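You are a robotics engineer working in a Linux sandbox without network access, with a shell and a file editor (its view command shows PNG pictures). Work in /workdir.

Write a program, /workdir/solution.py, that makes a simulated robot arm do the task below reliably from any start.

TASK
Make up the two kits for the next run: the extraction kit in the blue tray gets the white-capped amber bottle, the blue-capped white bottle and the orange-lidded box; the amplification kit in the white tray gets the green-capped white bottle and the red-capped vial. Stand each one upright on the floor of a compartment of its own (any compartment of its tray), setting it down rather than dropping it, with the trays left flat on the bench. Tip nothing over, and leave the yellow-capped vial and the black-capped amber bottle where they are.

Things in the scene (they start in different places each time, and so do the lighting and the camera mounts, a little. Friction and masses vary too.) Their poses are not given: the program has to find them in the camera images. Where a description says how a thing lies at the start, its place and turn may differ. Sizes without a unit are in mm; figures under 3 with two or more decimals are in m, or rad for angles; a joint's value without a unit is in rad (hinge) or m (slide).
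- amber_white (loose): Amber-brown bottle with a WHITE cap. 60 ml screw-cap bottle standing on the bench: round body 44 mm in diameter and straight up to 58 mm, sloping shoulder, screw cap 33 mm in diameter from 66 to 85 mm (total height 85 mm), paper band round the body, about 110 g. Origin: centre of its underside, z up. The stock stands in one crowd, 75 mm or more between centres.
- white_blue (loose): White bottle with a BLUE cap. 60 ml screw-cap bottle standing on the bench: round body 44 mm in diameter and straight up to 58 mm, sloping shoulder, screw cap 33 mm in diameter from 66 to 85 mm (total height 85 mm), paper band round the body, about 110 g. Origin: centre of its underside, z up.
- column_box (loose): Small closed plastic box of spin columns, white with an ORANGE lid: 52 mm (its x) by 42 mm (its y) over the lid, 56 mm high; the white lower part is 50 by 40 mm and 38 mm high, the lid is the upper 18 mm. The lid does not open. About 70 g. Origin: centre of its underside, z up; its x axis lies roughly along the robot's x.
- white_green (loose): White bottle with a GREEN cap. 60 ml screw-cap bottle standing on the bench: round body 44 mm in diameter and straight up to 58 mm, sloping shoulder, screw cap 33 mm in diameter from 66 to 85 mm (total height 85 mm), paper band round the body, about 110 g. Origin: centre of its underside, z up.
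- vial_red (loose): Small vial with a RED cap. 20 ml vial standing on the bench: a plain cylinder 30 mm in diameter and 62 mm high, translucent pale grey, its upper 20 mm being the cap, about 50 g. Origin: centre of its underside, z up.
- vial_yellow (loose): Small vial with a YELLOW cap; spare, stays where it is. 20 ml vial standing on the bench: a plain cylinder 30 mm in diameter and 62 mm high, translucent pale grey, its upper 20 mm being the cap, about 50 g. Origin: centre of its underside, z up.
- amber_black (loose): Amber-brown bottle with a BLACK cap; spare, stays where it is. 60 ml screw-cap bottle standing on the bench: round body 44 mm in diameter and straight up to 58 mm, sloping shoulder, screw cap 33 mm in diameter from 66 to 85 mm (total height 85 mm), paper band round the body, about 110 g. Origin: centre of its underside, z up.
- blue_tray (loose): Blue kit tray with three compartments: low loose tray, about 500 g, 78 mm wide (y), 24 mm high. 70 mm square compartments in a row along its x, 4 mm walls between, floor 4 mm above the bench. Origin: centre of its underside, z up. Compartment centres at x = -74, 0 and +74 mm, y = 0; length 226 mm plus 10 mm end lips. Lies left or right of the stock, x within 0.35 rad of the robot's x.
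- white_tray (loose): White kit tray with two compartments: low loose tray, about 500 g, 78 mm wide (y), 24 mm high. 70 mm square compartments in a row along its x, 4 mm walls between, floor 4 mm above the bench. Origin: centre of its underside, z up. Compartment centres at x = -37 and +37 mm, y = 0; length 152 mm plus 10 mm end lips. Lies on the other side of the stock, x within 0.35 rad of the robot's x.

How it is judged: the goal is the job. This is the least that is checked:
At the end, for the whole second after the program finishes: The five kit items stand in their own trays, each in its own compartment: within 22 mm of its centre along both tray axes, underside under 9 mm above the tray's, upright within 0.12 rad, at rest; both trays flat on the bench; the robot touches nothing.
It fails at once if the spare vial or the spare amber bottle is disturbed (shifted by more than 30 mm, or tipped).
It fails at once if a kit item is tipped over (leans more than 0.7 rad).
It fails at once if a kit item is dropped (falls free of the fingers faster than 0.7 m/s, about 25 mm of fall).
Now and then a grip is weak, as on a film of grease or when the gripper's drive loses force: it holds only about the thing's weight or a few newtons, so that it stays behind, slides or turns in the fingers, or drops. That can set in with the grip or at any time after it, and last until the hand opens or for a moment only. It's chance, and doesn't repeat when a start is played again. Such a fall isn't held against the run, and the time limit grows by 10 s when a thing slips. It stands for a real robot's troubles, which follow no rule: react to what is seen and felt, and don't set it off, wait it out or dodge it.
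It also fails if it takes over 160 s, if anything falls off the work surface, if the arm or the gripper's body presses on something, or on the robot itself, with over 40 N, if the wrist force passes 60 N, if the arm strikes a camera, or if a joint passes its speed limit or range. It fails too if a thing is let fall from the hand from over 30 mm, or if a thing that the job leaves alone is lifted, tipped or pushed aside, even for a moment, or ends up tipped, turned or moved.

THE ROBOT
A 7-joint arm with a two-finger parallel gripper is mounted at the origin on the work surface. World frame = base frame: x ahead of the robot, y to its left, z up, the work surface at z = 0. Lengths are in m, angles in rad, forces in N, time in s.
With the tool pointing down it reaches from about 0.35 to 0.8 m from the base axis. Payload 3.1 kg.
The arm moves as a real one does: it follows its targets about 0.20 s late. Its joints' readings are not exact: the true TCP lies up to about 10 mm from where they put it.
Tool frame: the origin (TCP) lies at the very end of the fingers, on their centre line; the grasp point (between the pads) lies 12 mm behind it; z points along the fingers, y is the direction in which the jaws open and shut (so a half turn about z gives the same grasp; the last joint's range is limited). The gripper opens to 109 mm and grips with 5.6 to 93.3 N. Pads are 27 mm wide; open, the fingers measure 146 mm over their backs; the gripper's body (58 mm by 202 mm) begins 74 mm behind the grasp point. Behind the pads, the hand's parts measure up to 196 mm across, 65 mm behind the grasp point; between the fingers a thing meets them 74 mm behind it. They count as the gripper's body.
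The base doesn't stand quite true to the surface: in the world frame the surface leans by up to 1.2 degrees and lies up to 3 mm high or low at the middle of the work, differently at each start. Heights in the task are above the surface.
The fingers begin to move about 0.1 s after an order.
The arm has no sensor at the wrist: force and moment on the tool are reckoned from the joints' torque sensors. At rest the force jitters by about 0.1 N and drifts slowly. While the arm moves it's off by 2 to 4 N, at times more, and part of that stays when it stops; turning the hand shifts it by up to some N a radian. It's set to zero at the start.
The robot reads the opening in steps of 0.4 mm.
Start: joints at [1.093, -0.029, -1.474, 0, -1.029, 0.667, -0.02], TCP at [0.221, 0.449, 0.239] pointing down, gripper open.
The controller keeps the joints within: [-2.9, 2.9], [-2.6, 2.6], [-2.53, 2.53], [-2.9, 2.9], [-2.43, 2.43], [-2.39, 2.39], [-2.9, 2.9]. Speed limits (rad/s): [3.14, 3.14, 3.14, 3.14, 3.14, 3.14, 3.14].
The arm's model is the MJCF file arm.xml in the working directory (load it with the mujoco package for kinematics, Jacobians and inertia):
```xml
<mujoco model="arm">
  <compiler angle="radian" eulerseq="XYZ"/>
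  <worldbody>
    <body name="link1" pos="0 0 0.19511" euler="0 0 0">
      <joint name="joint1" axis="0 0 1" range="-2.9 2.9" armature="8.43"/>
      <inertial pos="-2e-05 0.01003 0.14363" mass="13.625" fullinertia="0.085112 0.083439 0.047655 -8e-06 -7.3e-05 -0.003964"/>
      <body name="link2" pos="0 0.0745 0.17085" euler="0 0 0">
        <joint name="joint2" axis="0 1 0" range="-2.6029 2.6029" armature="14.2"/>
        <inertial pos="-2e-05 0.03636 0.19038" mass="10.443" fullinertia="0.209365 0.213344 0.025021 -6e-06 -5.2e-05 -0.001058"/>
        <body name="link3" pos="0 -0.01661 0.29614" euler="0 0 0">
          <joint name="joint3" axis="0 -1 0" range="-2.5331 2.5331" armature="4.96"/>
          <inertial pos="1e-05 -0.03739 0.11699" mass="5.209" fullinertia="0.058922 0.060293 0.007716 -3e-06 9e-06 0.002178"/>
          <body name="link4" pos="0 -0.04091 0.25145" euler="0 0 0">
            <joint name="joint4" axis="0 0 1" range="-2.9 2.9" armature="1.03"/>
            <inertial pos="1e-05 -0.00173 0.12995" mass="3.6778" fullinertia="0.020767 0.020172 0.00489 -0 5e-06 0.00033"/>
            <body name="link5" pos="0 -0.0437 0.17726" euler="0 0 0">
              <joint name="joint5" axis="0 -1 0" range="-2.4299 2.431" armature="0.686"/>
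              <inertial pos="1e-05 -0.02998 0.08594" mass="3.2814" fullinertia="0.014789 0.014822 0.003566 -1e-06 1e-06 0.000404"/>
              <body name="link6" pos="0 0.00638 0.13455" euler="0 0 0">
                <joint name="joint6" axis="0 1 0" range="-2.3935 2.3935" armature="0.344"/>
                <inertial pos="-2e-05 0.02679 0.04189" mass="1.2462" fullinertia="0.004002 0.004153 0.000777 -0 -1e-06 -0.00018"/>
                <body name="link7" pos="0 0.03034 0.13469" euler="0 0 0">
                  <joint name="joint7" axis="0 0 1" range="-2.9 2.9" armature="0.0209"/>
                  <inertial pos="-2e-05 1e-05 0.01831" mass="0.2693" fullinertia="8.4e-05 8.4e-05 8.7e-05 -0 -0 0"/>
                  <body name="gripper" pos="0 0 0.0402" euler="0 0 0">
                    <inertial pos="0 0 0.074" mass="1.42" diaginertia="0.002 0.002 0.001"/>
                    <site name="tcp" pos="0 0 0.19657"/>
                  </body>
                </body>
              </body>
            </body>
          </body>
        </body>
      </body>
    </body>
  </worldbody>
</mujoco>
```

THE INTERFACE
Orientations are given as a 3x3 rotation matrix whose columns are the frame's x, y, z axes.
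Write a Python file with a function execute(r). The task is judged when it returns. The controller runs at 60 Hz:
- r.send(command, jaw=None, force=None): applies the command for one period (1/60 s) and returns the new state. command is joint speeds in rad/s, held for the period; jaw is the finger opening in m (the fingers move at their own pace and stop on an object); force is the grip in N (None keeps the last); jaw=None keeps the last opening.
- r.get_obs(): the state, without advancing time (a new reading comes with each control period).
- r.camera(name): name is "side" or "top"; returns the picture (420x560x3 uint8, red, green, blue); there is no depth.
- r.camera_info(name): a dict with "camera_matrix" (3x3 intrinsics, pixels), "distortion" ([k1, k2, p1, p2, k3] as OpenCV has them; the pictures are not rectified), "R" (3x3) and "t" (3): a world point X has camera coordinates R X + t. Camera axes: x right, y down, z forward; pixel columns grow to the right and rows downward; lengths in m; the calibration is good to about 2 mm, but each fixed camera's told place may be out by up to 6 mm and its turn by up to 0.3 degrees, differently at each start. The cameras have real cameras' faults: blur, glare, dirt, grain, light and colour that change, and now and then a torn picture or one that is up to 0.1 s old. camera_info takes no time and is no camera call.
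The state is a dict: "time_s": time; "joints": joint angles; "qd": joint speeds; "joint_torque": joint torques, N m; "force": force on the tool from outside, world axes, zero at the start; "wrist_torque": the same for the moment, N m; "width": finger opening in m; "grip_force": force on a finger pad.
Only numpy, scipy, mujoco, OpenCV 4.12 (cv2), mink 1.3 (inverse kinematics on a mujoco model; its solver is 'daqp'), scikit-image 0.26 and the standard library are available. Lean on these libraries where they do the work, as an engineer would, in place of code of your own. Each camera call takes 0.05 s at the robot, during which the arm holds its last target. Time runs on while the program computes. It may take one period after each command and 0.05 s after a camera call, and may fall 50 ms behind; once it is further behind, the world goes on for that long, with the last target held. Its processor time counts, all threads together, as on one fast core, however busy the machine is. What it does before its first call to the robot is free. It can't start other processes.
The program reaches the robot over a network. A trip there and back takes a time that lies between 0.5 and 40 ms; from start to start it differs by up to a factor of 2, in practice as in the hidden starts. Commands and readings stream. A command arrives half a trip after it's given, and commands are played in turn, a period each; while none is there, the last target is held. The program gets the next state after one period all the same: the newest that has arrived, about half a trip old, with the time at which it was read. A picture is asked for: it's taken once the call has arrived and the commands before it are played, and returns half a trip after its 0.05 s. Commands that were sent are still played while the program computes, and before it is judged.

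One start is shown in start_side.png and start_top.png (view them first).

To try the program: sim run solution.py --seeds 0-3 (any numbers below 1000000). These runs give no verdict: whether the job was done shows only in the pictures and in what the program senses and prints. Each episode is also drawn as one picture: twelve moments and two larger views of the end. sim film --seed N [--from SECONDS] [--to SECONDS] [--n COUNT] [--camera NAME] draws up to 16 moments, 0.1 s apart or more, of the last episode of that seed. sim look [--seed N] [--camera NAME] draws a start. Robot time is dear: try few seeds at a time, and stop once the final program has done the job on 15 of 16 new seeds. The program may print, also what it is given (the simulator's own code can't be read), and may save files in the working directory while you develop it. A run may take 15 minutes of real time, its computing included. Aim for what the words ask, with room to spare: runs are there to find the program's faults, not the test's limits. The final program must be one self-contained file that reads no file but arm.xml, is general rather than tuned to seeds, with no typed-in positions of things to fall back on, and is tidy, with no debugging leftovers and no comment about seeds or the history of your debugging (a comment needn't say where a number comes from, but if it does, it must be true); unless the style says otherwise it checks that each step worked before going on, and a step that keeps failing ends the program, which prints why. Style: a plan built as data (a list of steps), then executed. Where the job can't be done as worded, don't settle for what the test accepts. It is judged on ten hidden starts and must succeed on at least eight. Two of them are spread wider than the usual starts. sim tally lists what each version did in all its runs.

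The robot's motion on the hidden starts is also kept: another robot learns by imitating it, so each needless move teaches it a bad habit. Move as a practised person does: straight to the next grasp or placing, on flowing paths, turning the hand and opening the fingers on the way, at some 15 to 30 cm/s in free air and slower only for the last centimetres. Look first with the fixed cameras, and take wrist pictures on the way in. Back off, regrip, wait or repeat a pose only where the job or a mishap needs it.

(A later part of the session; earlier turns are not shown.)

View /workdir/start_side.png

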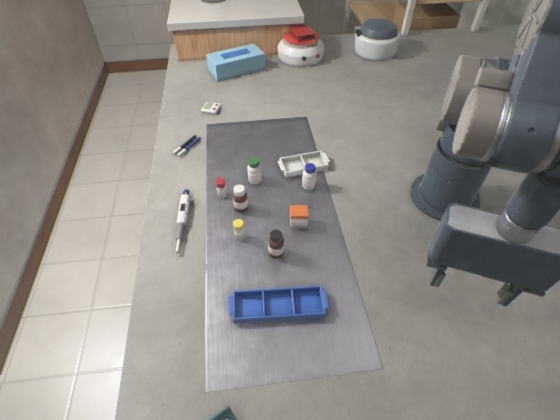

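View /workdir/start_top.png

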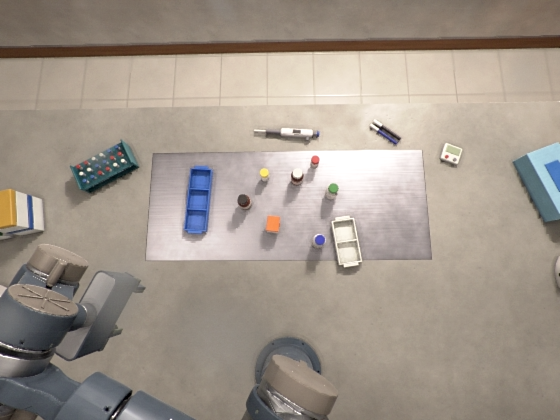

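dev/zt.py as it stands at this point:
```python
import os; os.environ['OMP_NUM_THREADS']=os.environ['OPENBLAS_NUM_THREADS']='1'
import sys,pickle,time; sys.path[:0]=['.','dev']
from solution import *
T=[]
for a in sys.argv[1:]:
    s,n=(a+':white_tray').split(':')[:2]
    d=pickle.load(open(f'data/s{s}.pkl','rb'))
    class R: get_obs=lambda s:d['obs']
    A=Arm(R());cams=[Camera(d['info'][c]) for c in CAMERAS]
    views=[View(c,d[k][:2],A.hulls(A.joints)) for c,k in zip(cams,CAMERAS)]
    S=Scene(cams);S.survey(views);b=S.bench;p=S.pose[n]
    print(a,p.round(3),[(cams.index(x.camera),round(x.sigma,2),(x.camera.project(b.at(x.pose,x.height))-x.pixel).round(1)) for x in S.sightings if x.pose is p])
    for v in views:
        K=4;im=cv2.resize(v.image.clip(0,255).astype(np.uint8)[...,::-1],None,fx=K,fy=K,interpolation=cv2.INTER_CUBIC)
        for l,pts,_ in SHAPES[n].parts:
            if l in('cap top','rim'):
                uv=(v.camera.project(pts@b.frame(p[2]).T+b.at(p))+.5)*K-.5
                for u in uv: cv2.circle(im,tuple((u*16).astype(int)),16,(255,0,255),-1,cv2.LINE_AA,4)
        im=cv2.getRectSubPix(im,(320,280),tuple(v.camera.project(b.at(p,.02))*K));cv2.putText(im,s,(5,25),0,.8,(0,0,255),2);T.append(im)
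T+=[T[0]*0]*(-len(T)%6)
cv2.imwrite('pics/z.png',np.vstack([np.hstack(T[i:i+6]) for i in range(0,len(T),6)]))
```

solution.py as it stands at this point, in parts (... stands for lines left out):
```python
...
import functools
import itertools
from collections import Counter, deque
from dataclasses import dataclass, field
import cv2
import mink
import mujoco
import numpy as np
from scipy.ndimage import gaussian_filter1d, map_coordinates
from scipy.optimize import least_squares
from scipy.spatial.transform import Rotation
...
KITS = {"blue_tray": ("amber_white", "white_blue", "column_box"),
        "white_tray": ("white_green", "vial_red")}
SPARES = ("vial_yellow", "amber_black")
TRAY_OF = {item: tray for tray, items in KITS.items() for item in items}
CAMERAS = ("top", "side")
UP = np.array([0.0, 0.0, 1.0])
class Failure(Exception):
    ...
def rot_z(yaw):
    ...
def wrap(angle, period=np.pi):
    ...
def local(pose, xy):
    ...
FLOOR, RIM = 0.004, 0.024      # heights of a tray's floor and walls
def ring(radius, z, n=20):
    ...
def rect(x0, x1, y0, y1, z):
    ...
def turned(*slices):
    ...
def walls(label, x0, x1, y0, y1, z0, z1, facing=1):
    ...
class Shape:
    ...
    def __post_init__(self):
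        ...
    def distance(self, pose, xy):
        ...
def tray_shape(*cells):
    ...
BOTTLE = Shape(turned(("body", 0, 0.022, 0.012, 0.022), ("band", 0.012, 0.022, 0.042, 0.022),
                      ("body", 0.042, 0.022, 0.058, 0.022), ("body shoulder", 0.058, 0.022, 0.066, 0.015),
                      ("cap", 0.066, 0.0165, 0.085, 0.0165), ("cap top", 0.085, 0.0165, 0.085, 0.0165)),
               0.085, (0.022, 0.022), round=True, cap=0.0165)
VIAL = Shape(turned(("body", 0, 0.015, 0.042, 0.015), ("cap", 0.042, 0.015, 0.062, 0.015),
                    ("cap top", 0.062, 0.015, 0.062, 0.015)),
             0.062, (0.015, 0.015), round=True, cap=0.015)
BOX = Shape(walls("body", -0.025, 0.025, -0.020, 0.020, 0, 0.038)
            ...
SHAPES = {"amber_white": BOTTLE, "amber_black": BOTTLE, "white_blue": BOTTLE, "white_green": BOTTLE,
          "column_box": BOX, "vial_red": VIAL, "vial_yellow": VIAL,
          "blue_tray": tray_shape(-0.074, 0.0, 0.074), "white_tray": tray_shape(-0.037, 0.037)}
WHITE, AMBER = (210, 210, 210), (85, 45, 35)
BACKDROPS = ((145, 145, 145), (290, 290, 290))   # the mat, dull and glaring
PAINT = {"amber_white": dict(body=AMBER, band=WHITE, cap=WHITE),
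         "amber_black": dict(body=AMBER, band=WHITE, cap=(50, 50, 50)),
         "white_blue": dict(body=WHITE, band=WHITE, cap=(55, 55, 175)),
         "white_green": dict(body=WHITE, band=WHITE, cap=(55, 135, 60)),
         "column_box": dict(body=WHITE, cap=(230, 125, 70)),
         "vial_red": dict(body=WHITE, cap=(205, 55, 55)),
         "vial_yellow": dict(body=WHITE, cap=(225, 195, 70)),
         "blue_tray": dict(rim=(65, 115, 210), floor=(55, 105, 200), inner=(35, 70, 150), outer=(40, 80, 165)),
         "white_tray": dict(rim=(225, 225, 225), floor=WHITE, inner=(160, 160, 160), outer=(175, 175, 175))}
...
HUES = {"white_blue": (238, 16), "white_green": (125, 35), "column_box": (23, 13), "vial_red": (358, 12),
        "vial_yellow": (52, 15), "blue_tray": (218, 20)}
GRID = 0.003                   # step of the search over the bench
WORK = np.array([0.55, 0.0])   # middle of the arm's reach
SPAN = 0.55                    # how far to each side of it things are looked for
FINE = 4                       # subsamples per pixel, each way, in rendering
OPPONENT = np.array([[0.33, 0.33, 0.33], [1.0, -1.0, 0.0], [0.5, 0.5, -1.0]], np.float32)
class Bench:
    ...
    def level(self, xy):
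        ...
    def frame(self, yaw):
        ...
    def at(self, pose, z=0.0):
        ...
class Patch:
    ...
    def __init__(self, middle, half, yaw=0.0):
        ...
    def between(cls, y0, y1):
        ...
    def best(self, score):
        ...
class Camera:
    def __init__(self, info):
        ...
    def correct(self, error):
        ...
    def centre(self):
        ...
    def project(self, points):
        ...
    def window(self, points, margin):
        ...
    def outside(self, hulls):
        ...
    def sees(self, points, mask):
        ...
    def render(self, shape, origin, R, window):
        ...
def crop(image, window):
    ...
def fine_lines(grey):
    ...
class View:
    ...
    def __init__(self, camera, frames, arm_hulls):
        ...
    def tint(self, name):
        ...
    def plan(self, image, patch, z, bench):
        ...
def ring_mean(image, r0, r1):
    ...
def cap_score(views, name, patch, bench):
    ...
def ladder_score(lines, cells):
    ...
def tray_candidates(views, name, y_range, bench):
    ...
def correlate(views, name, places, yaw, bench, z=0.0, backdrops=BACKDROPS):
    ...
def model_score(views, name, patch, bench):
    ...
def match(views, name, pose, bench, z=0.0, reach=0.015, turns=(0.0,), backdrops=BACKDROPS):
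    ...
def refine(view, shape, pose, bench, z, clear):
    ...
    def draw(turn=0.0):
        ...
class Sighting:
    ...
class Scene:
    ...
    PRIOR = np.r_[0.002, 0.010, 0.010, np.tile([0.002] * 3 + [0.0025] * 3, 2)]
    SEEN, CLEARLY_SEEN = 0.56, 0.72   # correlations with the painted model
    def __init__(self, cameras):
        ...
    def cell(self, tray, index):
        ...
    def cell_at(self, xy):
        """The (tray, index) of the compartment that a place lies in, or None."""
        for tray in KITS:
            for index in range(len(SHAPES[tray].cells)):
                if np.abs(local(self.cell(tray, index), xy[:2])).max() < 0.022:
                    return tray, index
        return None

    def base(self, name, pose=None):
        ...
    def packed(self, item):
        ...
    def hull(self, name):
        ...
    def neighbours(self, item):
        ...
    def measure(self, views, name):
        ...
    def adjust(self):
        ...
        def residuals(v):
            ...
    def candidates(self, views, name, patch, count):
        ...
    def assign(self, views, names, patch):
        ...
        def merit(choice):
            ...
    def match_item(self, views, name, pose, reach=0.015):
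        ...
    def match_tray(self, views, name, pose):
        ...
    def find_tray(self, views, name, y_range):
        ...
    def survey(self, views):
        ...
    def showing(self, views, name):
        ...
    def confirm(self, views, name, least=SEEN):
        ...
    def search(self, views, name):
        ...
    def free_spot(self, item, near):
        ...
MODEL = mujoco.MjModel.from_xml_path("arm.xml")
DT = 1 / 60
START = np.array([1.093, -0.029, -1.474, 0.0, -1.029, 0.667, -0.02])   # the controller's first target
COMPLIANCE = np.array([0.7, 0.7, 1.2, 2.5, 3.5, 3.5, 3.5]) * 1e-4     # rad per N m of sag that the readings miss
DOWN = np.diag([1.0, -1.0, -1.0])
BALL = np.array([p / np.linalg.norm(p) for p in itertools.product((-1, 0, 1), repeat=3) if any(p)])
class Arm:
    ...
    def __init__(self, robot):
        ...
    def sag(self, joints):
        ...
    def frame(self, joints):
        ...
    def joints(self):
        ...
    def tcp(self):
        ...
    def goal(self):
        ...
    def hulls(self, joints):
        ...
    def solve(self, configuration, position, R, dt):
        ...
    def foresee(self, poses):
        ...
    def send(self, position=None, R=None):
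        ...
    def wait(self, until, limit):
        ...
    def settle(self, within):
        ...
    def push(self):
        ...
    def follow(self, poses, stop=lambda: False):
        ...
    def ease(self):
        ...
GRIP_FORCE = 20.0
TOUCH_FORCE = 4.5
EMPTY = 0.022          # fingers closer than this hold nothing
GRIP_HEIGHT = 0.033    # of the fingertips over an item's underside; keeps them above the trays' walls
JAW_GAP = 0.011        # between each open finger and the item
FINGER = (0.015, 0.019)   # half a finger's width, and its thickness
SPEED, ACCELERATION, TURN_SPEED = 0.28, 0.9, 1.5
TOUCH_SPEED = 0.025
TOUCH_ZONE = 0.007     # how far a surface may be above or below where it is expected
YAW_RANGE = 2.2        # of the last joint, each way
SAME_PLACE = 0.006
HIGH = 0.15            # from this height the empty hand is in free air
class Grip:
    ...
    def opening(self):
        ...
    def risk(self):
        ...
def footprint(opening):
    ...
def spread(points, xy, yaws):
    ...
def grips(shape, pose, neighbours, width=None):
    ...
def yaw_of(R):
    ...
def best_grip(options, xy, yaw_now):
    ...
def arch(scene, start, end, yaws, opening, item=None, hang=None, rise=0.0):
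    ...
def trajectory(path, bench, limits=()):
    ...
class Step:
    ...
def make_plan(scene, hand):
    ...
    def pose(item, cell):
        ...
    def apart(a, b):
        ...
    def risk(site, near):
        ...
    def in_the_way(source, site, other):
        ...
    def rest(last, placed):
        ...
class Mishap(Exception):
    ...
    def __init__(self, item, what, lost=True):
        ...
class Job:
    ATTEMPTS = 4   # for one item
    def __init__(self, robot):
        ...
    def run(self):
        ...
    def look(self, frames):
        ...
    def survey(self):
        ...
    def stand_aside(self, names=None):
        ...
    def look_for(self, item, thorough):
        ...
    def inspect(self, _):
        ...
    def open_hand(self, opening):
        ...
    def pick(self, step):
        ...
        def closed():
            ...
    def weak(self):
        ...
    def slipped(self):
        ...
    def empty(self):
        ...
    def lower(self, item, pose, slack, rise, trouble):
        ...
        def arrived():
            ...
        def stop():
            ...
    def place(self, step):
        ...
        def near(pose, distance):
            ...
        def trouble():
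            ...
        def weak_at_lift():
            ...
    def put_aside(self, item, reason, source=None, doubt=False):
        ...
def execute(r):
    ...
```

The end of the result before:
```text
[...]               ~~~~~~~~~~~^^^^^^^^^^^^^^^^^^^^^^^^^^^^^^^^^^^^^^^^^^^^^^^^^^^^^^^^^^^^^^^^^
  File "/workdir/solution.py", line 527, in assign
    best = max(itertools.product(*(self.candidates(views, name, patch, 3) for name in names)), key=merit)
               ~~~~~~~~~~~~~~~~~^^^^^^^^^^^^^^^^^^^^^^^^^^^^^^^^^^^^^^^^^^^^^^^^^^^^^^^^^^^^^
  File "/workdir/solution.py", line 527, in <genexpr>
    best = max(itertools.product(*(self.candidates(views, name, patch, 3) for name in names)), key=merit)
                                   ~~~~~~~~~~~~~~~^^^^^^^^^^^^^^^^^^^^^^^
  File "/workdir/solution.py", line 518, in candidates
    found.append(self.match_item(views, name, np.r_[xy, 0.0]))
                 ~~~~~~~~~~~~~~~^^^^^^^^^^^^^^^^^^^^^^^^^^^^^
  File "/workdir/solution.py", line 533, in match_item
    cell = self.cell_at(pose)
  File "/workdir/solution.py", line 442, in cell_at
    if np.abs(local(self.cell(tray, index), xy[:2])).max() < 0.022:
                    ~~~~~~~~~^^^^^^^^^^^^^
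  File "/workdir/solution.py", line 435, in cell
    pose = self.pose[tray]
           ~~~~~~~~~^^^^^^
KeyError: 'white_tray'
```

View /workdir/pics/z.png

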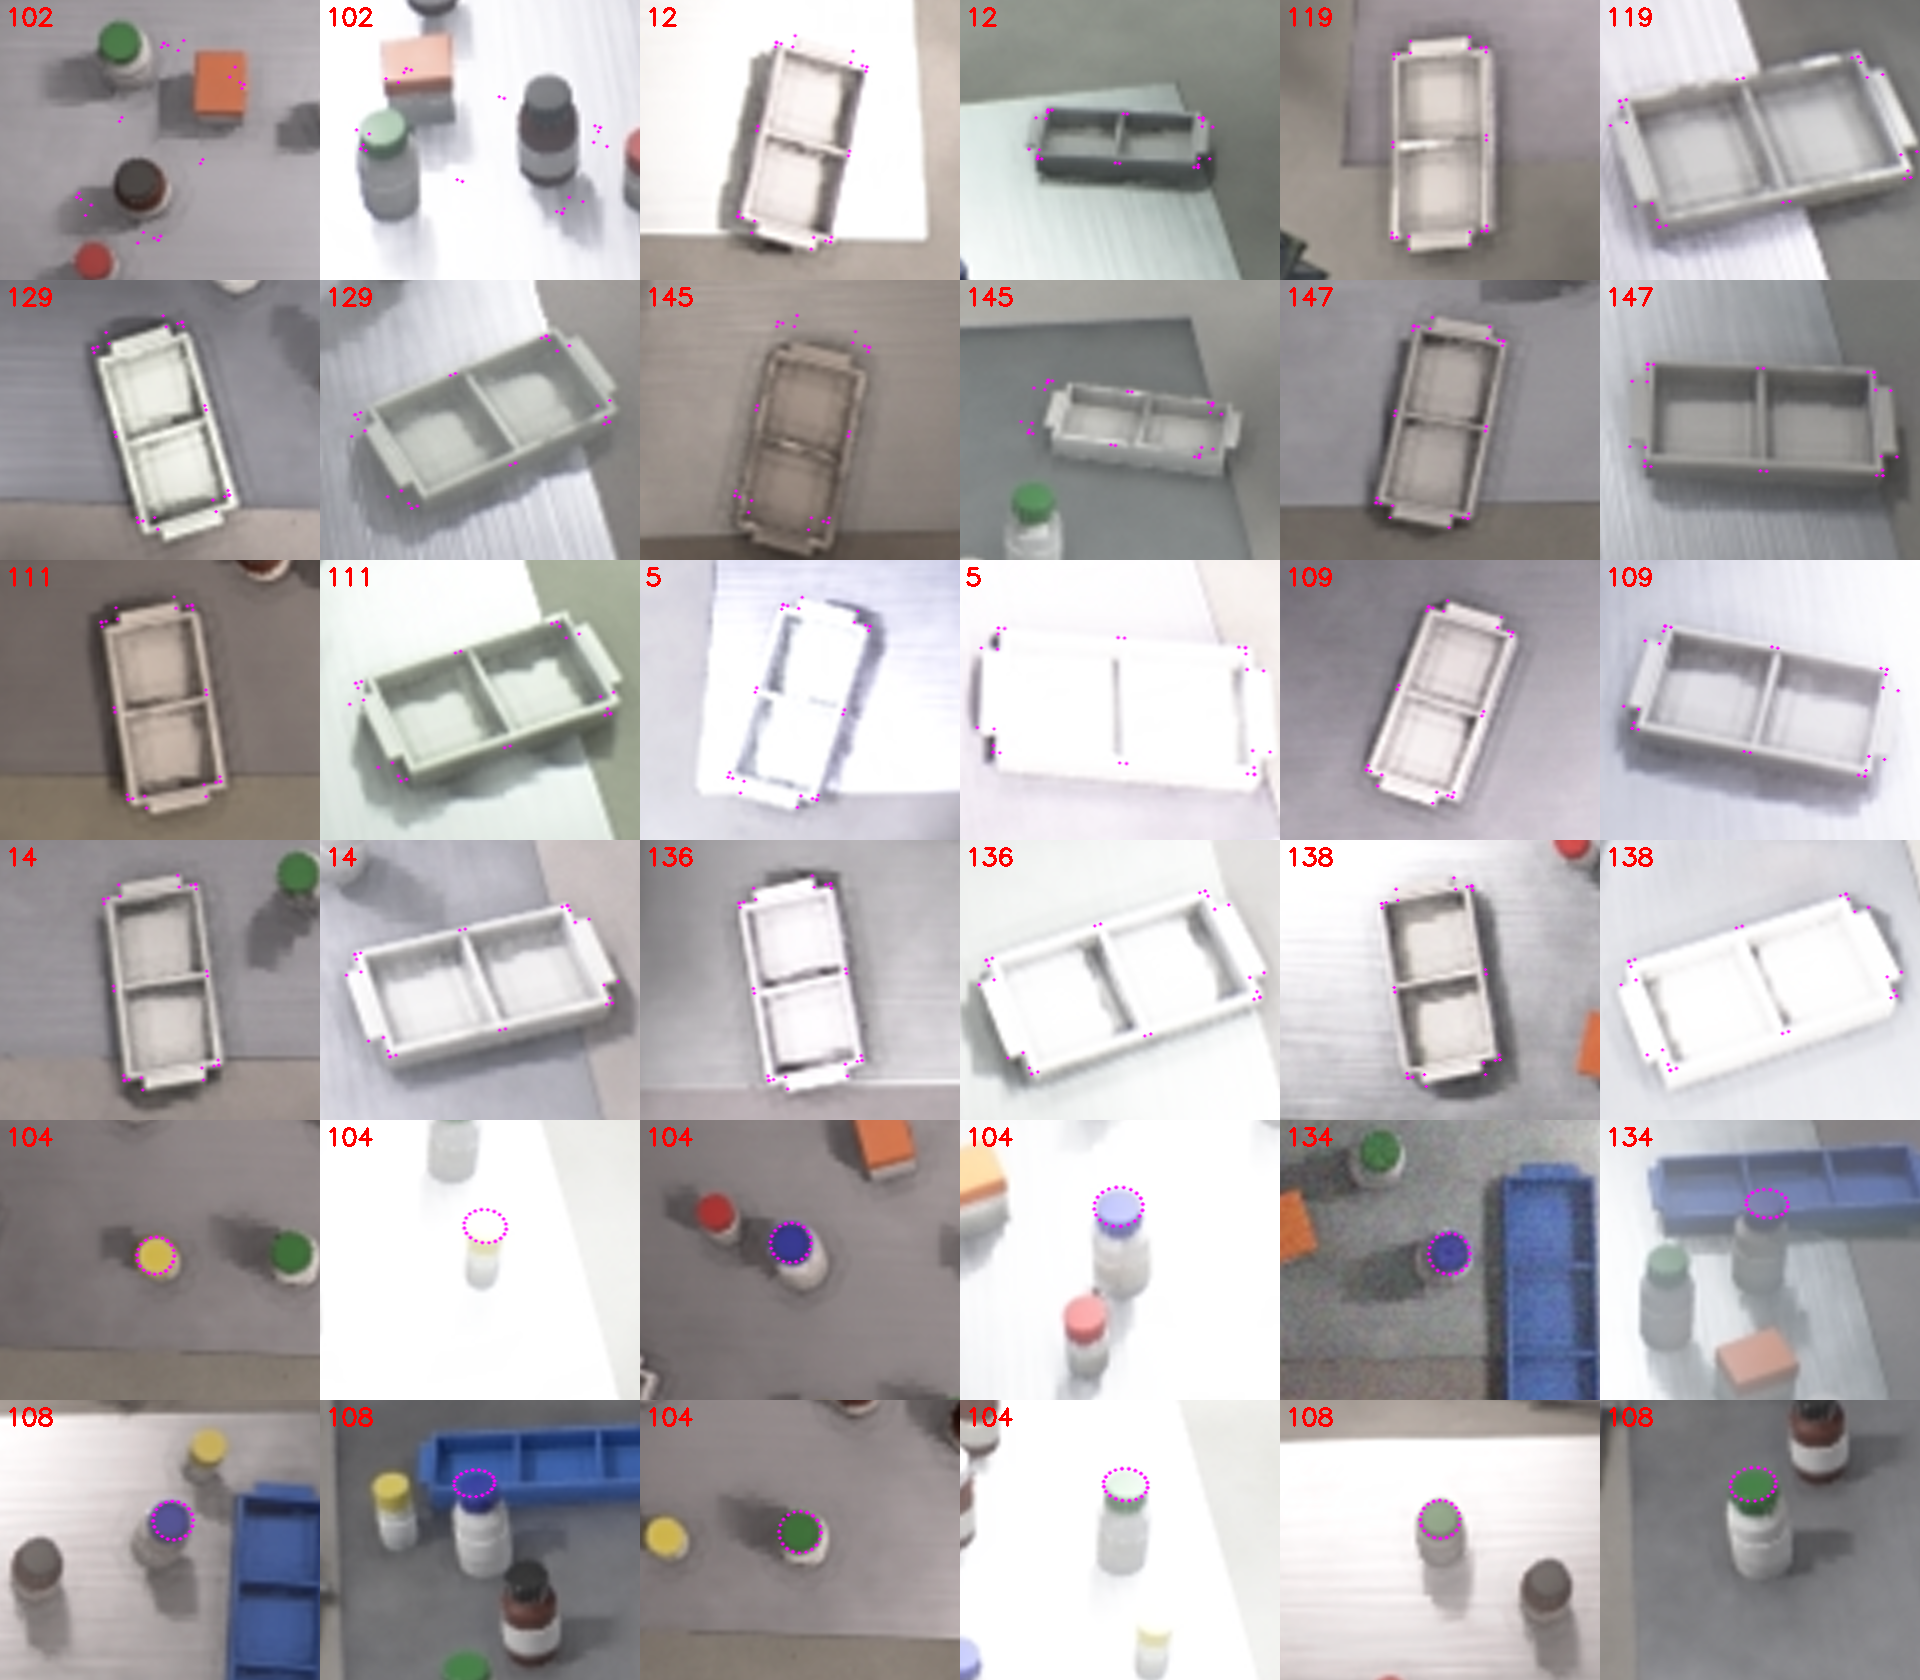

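```bash
cd /workdir; python - <<'E'
s=open('solution.py').read()
s=s.replace('''        for tray in KITS:
            for index in range(len(SHAPES[tray].cells)):''','''        for tray in self.pose:
            for index in range(len(SHAPES[tray].cells)):''')
open('solution.py','w').write(s)
E
cat > dev/all.sh <<'E'
for a in 0 12; do python dev/tp.py $(seq $a $((a+11))) > dev/tp0$a.log & done; python dev/zt.py 102 12 119 129 145 147 111 5 109 14 136 138 0 2 11 18 104 141 >/dev/null; wait
for a in 100 112 124 136; do python dev/tp.py $(seq $a $((a+11))) > dev/tp$a.log & done; wait; cat dev/tp0*.log dev/tp1*.log | cut -c1-120; python dev/fake.py 0 1
E
sh dev/all.sh 2>&1 | tail -80
```

View /workdir/pics/z.png

```text
0 [] [0.85 0.88 0.86 0.94 0.96 0.94 0.95 0.94 0.66] swap 1.18 n 18 miss 0.6@15 rep 0.1 0.00 slope [ 1.48 14.35]
1 [] [0.83 0.86 0.93 0.89 0.96 0.95 0.94 0.94 0.66] swap 0.98 n 18 miss 0.3@13 rep 0.3 0.00 slope [-23.01  -6.05]
2 [] [0.82 0.8  0.91 0.88 0.97 0.92 0.94 0.93 0.57] swap 1.17 n 18 miss 0.4@1 rep 0.2 0.00 slope [ 4.57 10.66]
3 [] [0.8  0.79 0.87 0.78 0.93 0.91 0.92 0.94 0.68] swap 0.86 n 18 miss 0.7@16 rep 0.3 0.00 slope [ 8.64 -4.92]
4 [] [0.81 0.81 0.9  0.89 0.93 0.92 0.93 0.93 0.67] swap 0.85 n 18 miss 0.8@17 rep 0.3 0.01 slope [-17.71  -5.33]
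5 [] [0.82 0.84 0.91 0.9  0.93 0.96 0.92 0.94 0.56] swap 1.08 n 18 miss 0.5@14 rep 0.3 0.00 slope [ 8.   15.99]
6 [] [0.87 0.89 0.92 0.93 0.96 0.93 0.94 0.94 0.61] swap 0.94 n 18 miss 0.4@12 rep 0.4 0.00 slope [-11.06  -2.27]
7 [] [0.77 0.84 0.89 0.88 0.92 0.92 0.92 0.93 0.66] swap 0.74 n 18 miss 0.4@13 rep 0.3 0.03 slope [7.92 9.48]
8 [] [0.77 0.9  0.87 0.76 0.92 0.9  0.91 0.84 0.63] swap 0.70 n 18 miss 0.3@4 rep 0.6 0.03 slope [ 2.17 -3.56]
9 [] [0.87 0.83 0.93 0.86 0.92 0.94 0.91 0.94 0.67] swap 0.96 n 18 miss 0.8@8 rep 0.3 0.00 slope [-13.16  -3.05]
10 [] [0.85 0.87 0.93 0.72 0.97 0.94 0.94 0.91 0.69] swap 0.92 n 18 miss 0.5@5 rep 0.3 0.01 slope [-6.57  7.54]
11 [] [0.78 0.89 0.92 0.83 0.93 0.92 0.87 0.93 0.63] swap 0.72 n 18 miss 0.4@9 rep 1.2 0.01 slope [ 7.78 -9.15]
12 [] [0.81 0.81 0.77 0.78 0.85 0.92 0.74 0.9  0.42] swap 0.55 n 18 miss 0.8@13 rep 0.4 0.01 slope [ 7.5  -9.96]
13 [] [0.88 0.88 0.92 0.74 0.93 0.95 0.93 0.96 0.51] swap 0.96 n 18 miss 0.8@12 rep 0.5 0.03 slope [-2.8   8.46]
14 [] [0.71 0.85 0.87 0.84 0.87 0.9  0.87 0.78 0.64] swap 0.48 n 18 miss 0.8@15 rep 1.0 0.01 slope [ 4.99 -5.18]
15 [] [0.58 0.82 0.84 0.82 0.92 0.89 0.83 0.88 0.64] swap 0.24 n 18 miss 0.4@15 rep 0.4 0.01 slope [4.16 9.3 ]
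16 [] [0.8  0.88 0.85 0.73 0.84 0.84 0.73 0.91 0.53] swap 0.54 n 18 miss 0.6@15 rep 0.4 0.00 slope [ -4.01 -12.72]
17 [] [0.85 0.88 0.92 0.86 0.96 0.94 0.95 0.95 0.67] swap 1.07 n 18 miss 0.4@13 rep 0.5 0.00 slope [4.51 8.07]
18 [] [0.87 0.76 0.93 0.73 0.91 0.88 0.95 0.87 0.57] swap 1.03 n 18 miss 0.5@1 rep 0.4 0.00 slope [7.45 1.31]
19 [] [0.79 0.7  0.84 0.76 0.83 0.81 0.8  0.82 0.67] swap 0.43 n 18 miss 0.9@3 rep 0.4 0.01 slope [-1.13  5.95]
20 [] [0.77 0.88 0.88 0.87 0.93 0.86 0.9  0.9  0.65] swap 0.88 n 18 miss 0.7@0 rep 0.5 0.01 slope [ 19.67 -12.22]
21 [] [0.75 0.85 0.9  0.73 0.91 0.91 0.91 0.93 0.72] swap 0.80 n 18 miss 0.4@15 rep 0.4 0.01 slope [-14.97  -3.09]
22 [] [0.79 0.87 0.88 0.74 0.97 0.93 0.93 0.92 0.65] swap 0.72 n 18 miss 0.3@13 rep 0.5 0.01 slope [-8.49 -7.27]
23 [] [0.71 0.8  0.88 0.8  0.9  0.91 0.9  0.86 0.67] swap 0.43 n 18 miss 1.6@16 rep 0.0 0.00 slope [10.07 -9.3 ]
100 [] [0.84 0.81 0.92 0.9  0.95 0.94 0.92 0.91 0.67] swap 0.90 n 18 miss 0.3@1 rep 0.5 0.01 slope [-16.31  -4.7 ]
101 [] [0.77 0.85 0.87 0.86 0.91 0.91 0.82 0.81 0.58] swap 0.60 n 18 miss 0.4@4 rep 0.3 0.00 slope [ 14.73 -11.8 ]
102 [] [0.76 0.81 0.85 0.67 0.83 0.89 0.75 0.81 0.63] swap 0.46 n 18 miss 0.7@3 rep 2.0 0.04 slope [7.45 4.93]
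103 [] [0.82 0.87 0.93 0.89 0.96 0.95 0.9  0.92 0.56] swap 1.10 n 18 miss 0.4@14 rep 0.2 0.00 slope [4.98 1.89]
104 [] [0.8  0.86 0.82 0.79 0.91 0.9  0.76 0.9  0.63] swap 0.72 n 18 miss 0.5@15 rep 0.7 0.00 slope [-18.9    1.88]
105 [] [0.77 0.85 0.92 0.87 0.93 0.93 0.94 0.9  0.7 ] swap 0.91 n 18 miss 0.5@0 rep 0.2 0.01 slope [-8.37 -6.09]
106 [] [0.84 0.79 0.9  0.88 0.96 0.95 0.95 0.93 0.73] swap 1.09 n 18 miss 0.4@0 rep 0.5 0.01 slope [10.62  1.55]
107 [] [0.82 0.88 0.86 0.86 0.94 0.93 0.93 0.9  0.69] swap 0.83 n 18 miss 0.4@17 rep 0.3 0.00 slope [ -5.48 -17.68]
108 [] [0.77 0.86 0.74 0.8  0.95 0.92 0.89 0.93 0.66] swap 0.86 n 18 miss 2.8@7 rep 0.3 0.00 slope [12.95 11.1 ]
109 [] [0.81 0.88 0.86 0.84 0.91 0.91 0.75 0.93 0.6 ] swap 0.80 n 18 miss 0.4@13 rep 0.7 0.01 slope [  9.82 -18.02]
110 [] [0.72 0.74 0.79 0.81 0.85 0.89 0.87 0.77 0.69] swap 0.66 n 18 miss 3.0@0 rep 0.2 0.01 slope [ 9.   -3.08]
111 [] [0.77 0.78 0.87 0.82 0.91 0.89 0.86 0.9  0.62] swap 0.85 n 18 miss 1.1@4 rep 0.1 0.00 slope [ 6.57 -4.23]
112 [] [0.75 0.78 0.9  0.8  0.94 0.94 0.89 0.91 0.69] swap 0.70 n 18 miss 0.9@0 rep 0.1 0.00 slope [  7.61 -10.17]
113 [] [0.74 0.86 0.9  0.88 0.95 0.94 0.75 0.86 0.69] swap 0.90 n 18 miss 0.9@1 rep 0.1 0.00 slope [-11.67  -0.28]
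114 [] [0.83 0.74 0.85 0.86 0.94 0.94 0.87 0.91 0.58] swap 1.09 n 18 miss 0.9@16 rep 0.2 0.00 slope [  8.66 -14.66]
115 [] [0.78 0.72 0.86 0.81 0.93 0.94 0.9  0.88 0.76] swap 0.62 n 18 miss 0.9@17 rep 0.5 0.02 slope [-2.79 -5.38]
116 [] [0.86 0.87 0.92 0.94 0.96 0.91 0.94 0.93 0.63] swap 1.11 n 18 miss 0.4@1 rep 0.3 0.01 slope [13.15  7.54]
117 [] [0.73 0.85 0.86 0.72 0.92 0.88 0.9  0.9  0.63] swap 0.54 n 18 miss 0.4@5 rep 0.3 0.00 slope [-3.35 12.18]
118 [] [0.79 0.89 0.95 0.9  0.95 0.94 0.94 0.94 0.61] swap 0.94 n 18 miss 0.5@14 rep 0.4 0.01 slope [ 1.47 15.66]
119 [] [0.77 0.83 0.9  0.67 0.85 0.94 0.88 0.93 0.59] swap 0.84 n 18 miss 0.5@5 rep 0.3 0.00 slope [5.46 8.18]
120 [] [0.81 0.8  0.89 0.86 0.94 0.93 0.93 0.9  0.71] swap 0.84 n 18 miss 0.7@17 rep 0.4 0.01 slope [ -6.53 -15.68]
121 [] [0.79 0.81 0.88 0.86 0.93 0.92 0.92 0.94 0.64] swap 0.98 n 18 miss 0.6@15 rep 0.4 0.01 slope [1.15 4.02]
122 [] [0.73 0.77 0.9  0.89 0.91 0.9  0.91 0.88 0.7 ] swap 0.53 n 18 miss 0.8@0 rep 0.1 0.01 slope [  3.68 -18.21]
123 [] [0.68 0.8  0.93 0.79 0.95 0.94 0.92 0.91 0.7 ] swap 0.58 n 18 miss 0.3@0 rep 0.4 0.00 slope [-9.92 11.13]
124 [] [0.79 0.79 0.82 0.72 0.72 0.81 0.85 0.87 0.55] swap 0.57 n 18 miss 1.4@3 rep 0.4 0.01 slope [-21.82   5.12]
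125 [] [0.89 0.89 0.91 0.91 0.97 0.95 0.95 0.92 0.71] swap 1.05 n 18 miss 0.4@15 rep 0.2 0.00 slope [16.53 -0.12]
126 [] [0.76 0.86 0.91 0.85 0.93 0.93 0.92 0.92 0.7 ] swap 0.70 n 18 miss 0.4@17 rep 0.2 0.00 slope [ -1.91 -11.2 ]
127 [] [0.76 0.83 0.84 0.76 0.92 0.91 0.92 0.93 0.65] swap 0.56 n 18 miss 0.5@15 rep 0.2 0.00 slope [10.99  2.95]
128 [] [0.81 0.85 0.9  0.85 0.91 0.92 0.93 0.95 0.7 ] swap 0.90 n 18 miss 0.4@5 rep 0.4 0.00 slope [ 4.95 -3.67]
129 [] [0.75 0.69 0.87 0.78 0.86 0.92 0.91 0.87 0.58] swap 0.69 n 18 miss 0.8@17 rep 0.5 0.00 slope [18.85  9.47]
130 [] [0.85 0.88 0.93 0.9  0.95 0.94 0.93 0.96 0.57] swap 1.07 n 18 miss 0.5@14 rep 0.5 0.01 slope [2.61 6.96]
131 [] [0.79 0.82 0.9  0.87 0.95 0.93 0.92 0.92 0.73] swap 0.89 n 18 miss 0.3@5 rep 0.1 0.00 slope [-2.94 -8.29]
132 [] [0.86 0.87 0.92 0.88 0.96 0.95 0.92 0.95 0.74] swap 0.97 n 18 miss 0.4@15 rep 0.4 0.01 slope [  9.53 -12.74]
133 [] [0.84 0.83 0.88 0.88 0.95 0.95 0.95 0.94 0.66] swap 1.12 n 18 miss 0.6@15 rep 0.7 0.01 slope [ 2.87 -5.83]
134 [] [0.69 0.79 0.69 0.75 0.88 0.75 0.69 0.78 0.74] swap 0.68 n 18 miss 3.3@7 rep 0.4 0.02 slope [-11.5    4.64]
135 [] [0.83 0.85 0.93 0.89 0.97 0.96 0.95 0.94 0.62] swap 1.20 n 18 miss 0.5@0 rep 0.1 0.00 slope [  2.65 -24.23]
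136 [] [0.86 0.88 0.94 0.92 0.96 0.9  0.94 0.94 0.57] swap 1.00 n 18 miss 0.7@13 rep 0.4 0.00 slope [ 0.96 10.58]
137 [] [0.75 0.86 0.85 0.78 0.93 0.92 0.87 0.97 0.7 ] swap 0.56 n 18 miss 0.4@14 rep 0.1 0.00 slope [-0.19 -1.42]
138 [] [0.86 0.79 0.89 0.83 0.95 0.93 0.94 0.94 0.56] swap 1.07 n 18 miss 0.2@15 rep 0.6 0.01 slope [-7.76 -9.63]
139 [] [0.74 0.75 0.89 0.86 0.93 0.95 0.88 0.94 0.66] swap 0.85 n 18 miss 0.4@15 rep 0.1 0.00 slope [-7.78 -0.49]
140 [] [0.73 0.77 0.88 0.83 0.92 0.91 0.86 0.86 0.7 ] swap 0.57 n 18 miss 0.6@1 rep 0.2 0.01 slope [-6.69 -9.69]
141 [] [0.84 0.86 0.91 0.81 0.97 0.96 0.94 0.93 0.63] swap 1.07 n 18 miss 0.5@7 rep 0.2 0.01 slope [3.22 2.68]
142 [] [0.9  0.89 0.93 0.91 0.96 0.91 0.95 0.86 0.57] swap 1.09 n 18 miss 0.5@13 rep 0.2 0.01 slope [-2.02 10.38]
143 [] [0.66 0.75 0.9  0.82 0.88 0.81 0.75 0.85 0.58] swap 0.33 n 18 miss 0.8@15 rep 0.4 0.01 slope [ 6.25 11.26]
144 [] [0.82 0.83 0.91 0.88 0.96 0.91 0.92 0.93 0.72] swap 0.93 n 18 miss 0.8@17 rep 0.5 0.01 slope [ 6.32 -2.1 ]
145 [] [0.83 0.8  0.93 0.91 0.96 0.94 0.93 0.94 0.57] swap 0.99 n 18 miss 0.4@14 rep 0.2 0.00 slope [ 4.83 -8.3 ]
146 [] [0.81 0.73 0.89 0.85 0.95 0.93 0.84 0.96 0.64] swap 0.92 n 18 miss 0.6@17 rep 0.3 0.00 slope [-4.96 -9.68]
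147 [] [0.7  0.83 0.72 0.72 0.82 0.84 0.84 0.87 0.61] swap 0.40 n 18 miss 0.4@16 rep 0.5 0.00 slope [-1.2  -0.05]
0 T 26.0 vmax 1.76 rooms [60, 99, 91, 99, 16, 17, 83, 36, 42, 17] slow [1.78] zmax 0.147 q7 2.2
1 T 26.0 vmax 1.01 rooms [50, 99, 73, 37, 45, 99, 16, 34, 49, 36] slow [1.76] zmax 0.172 q7 1.3
```

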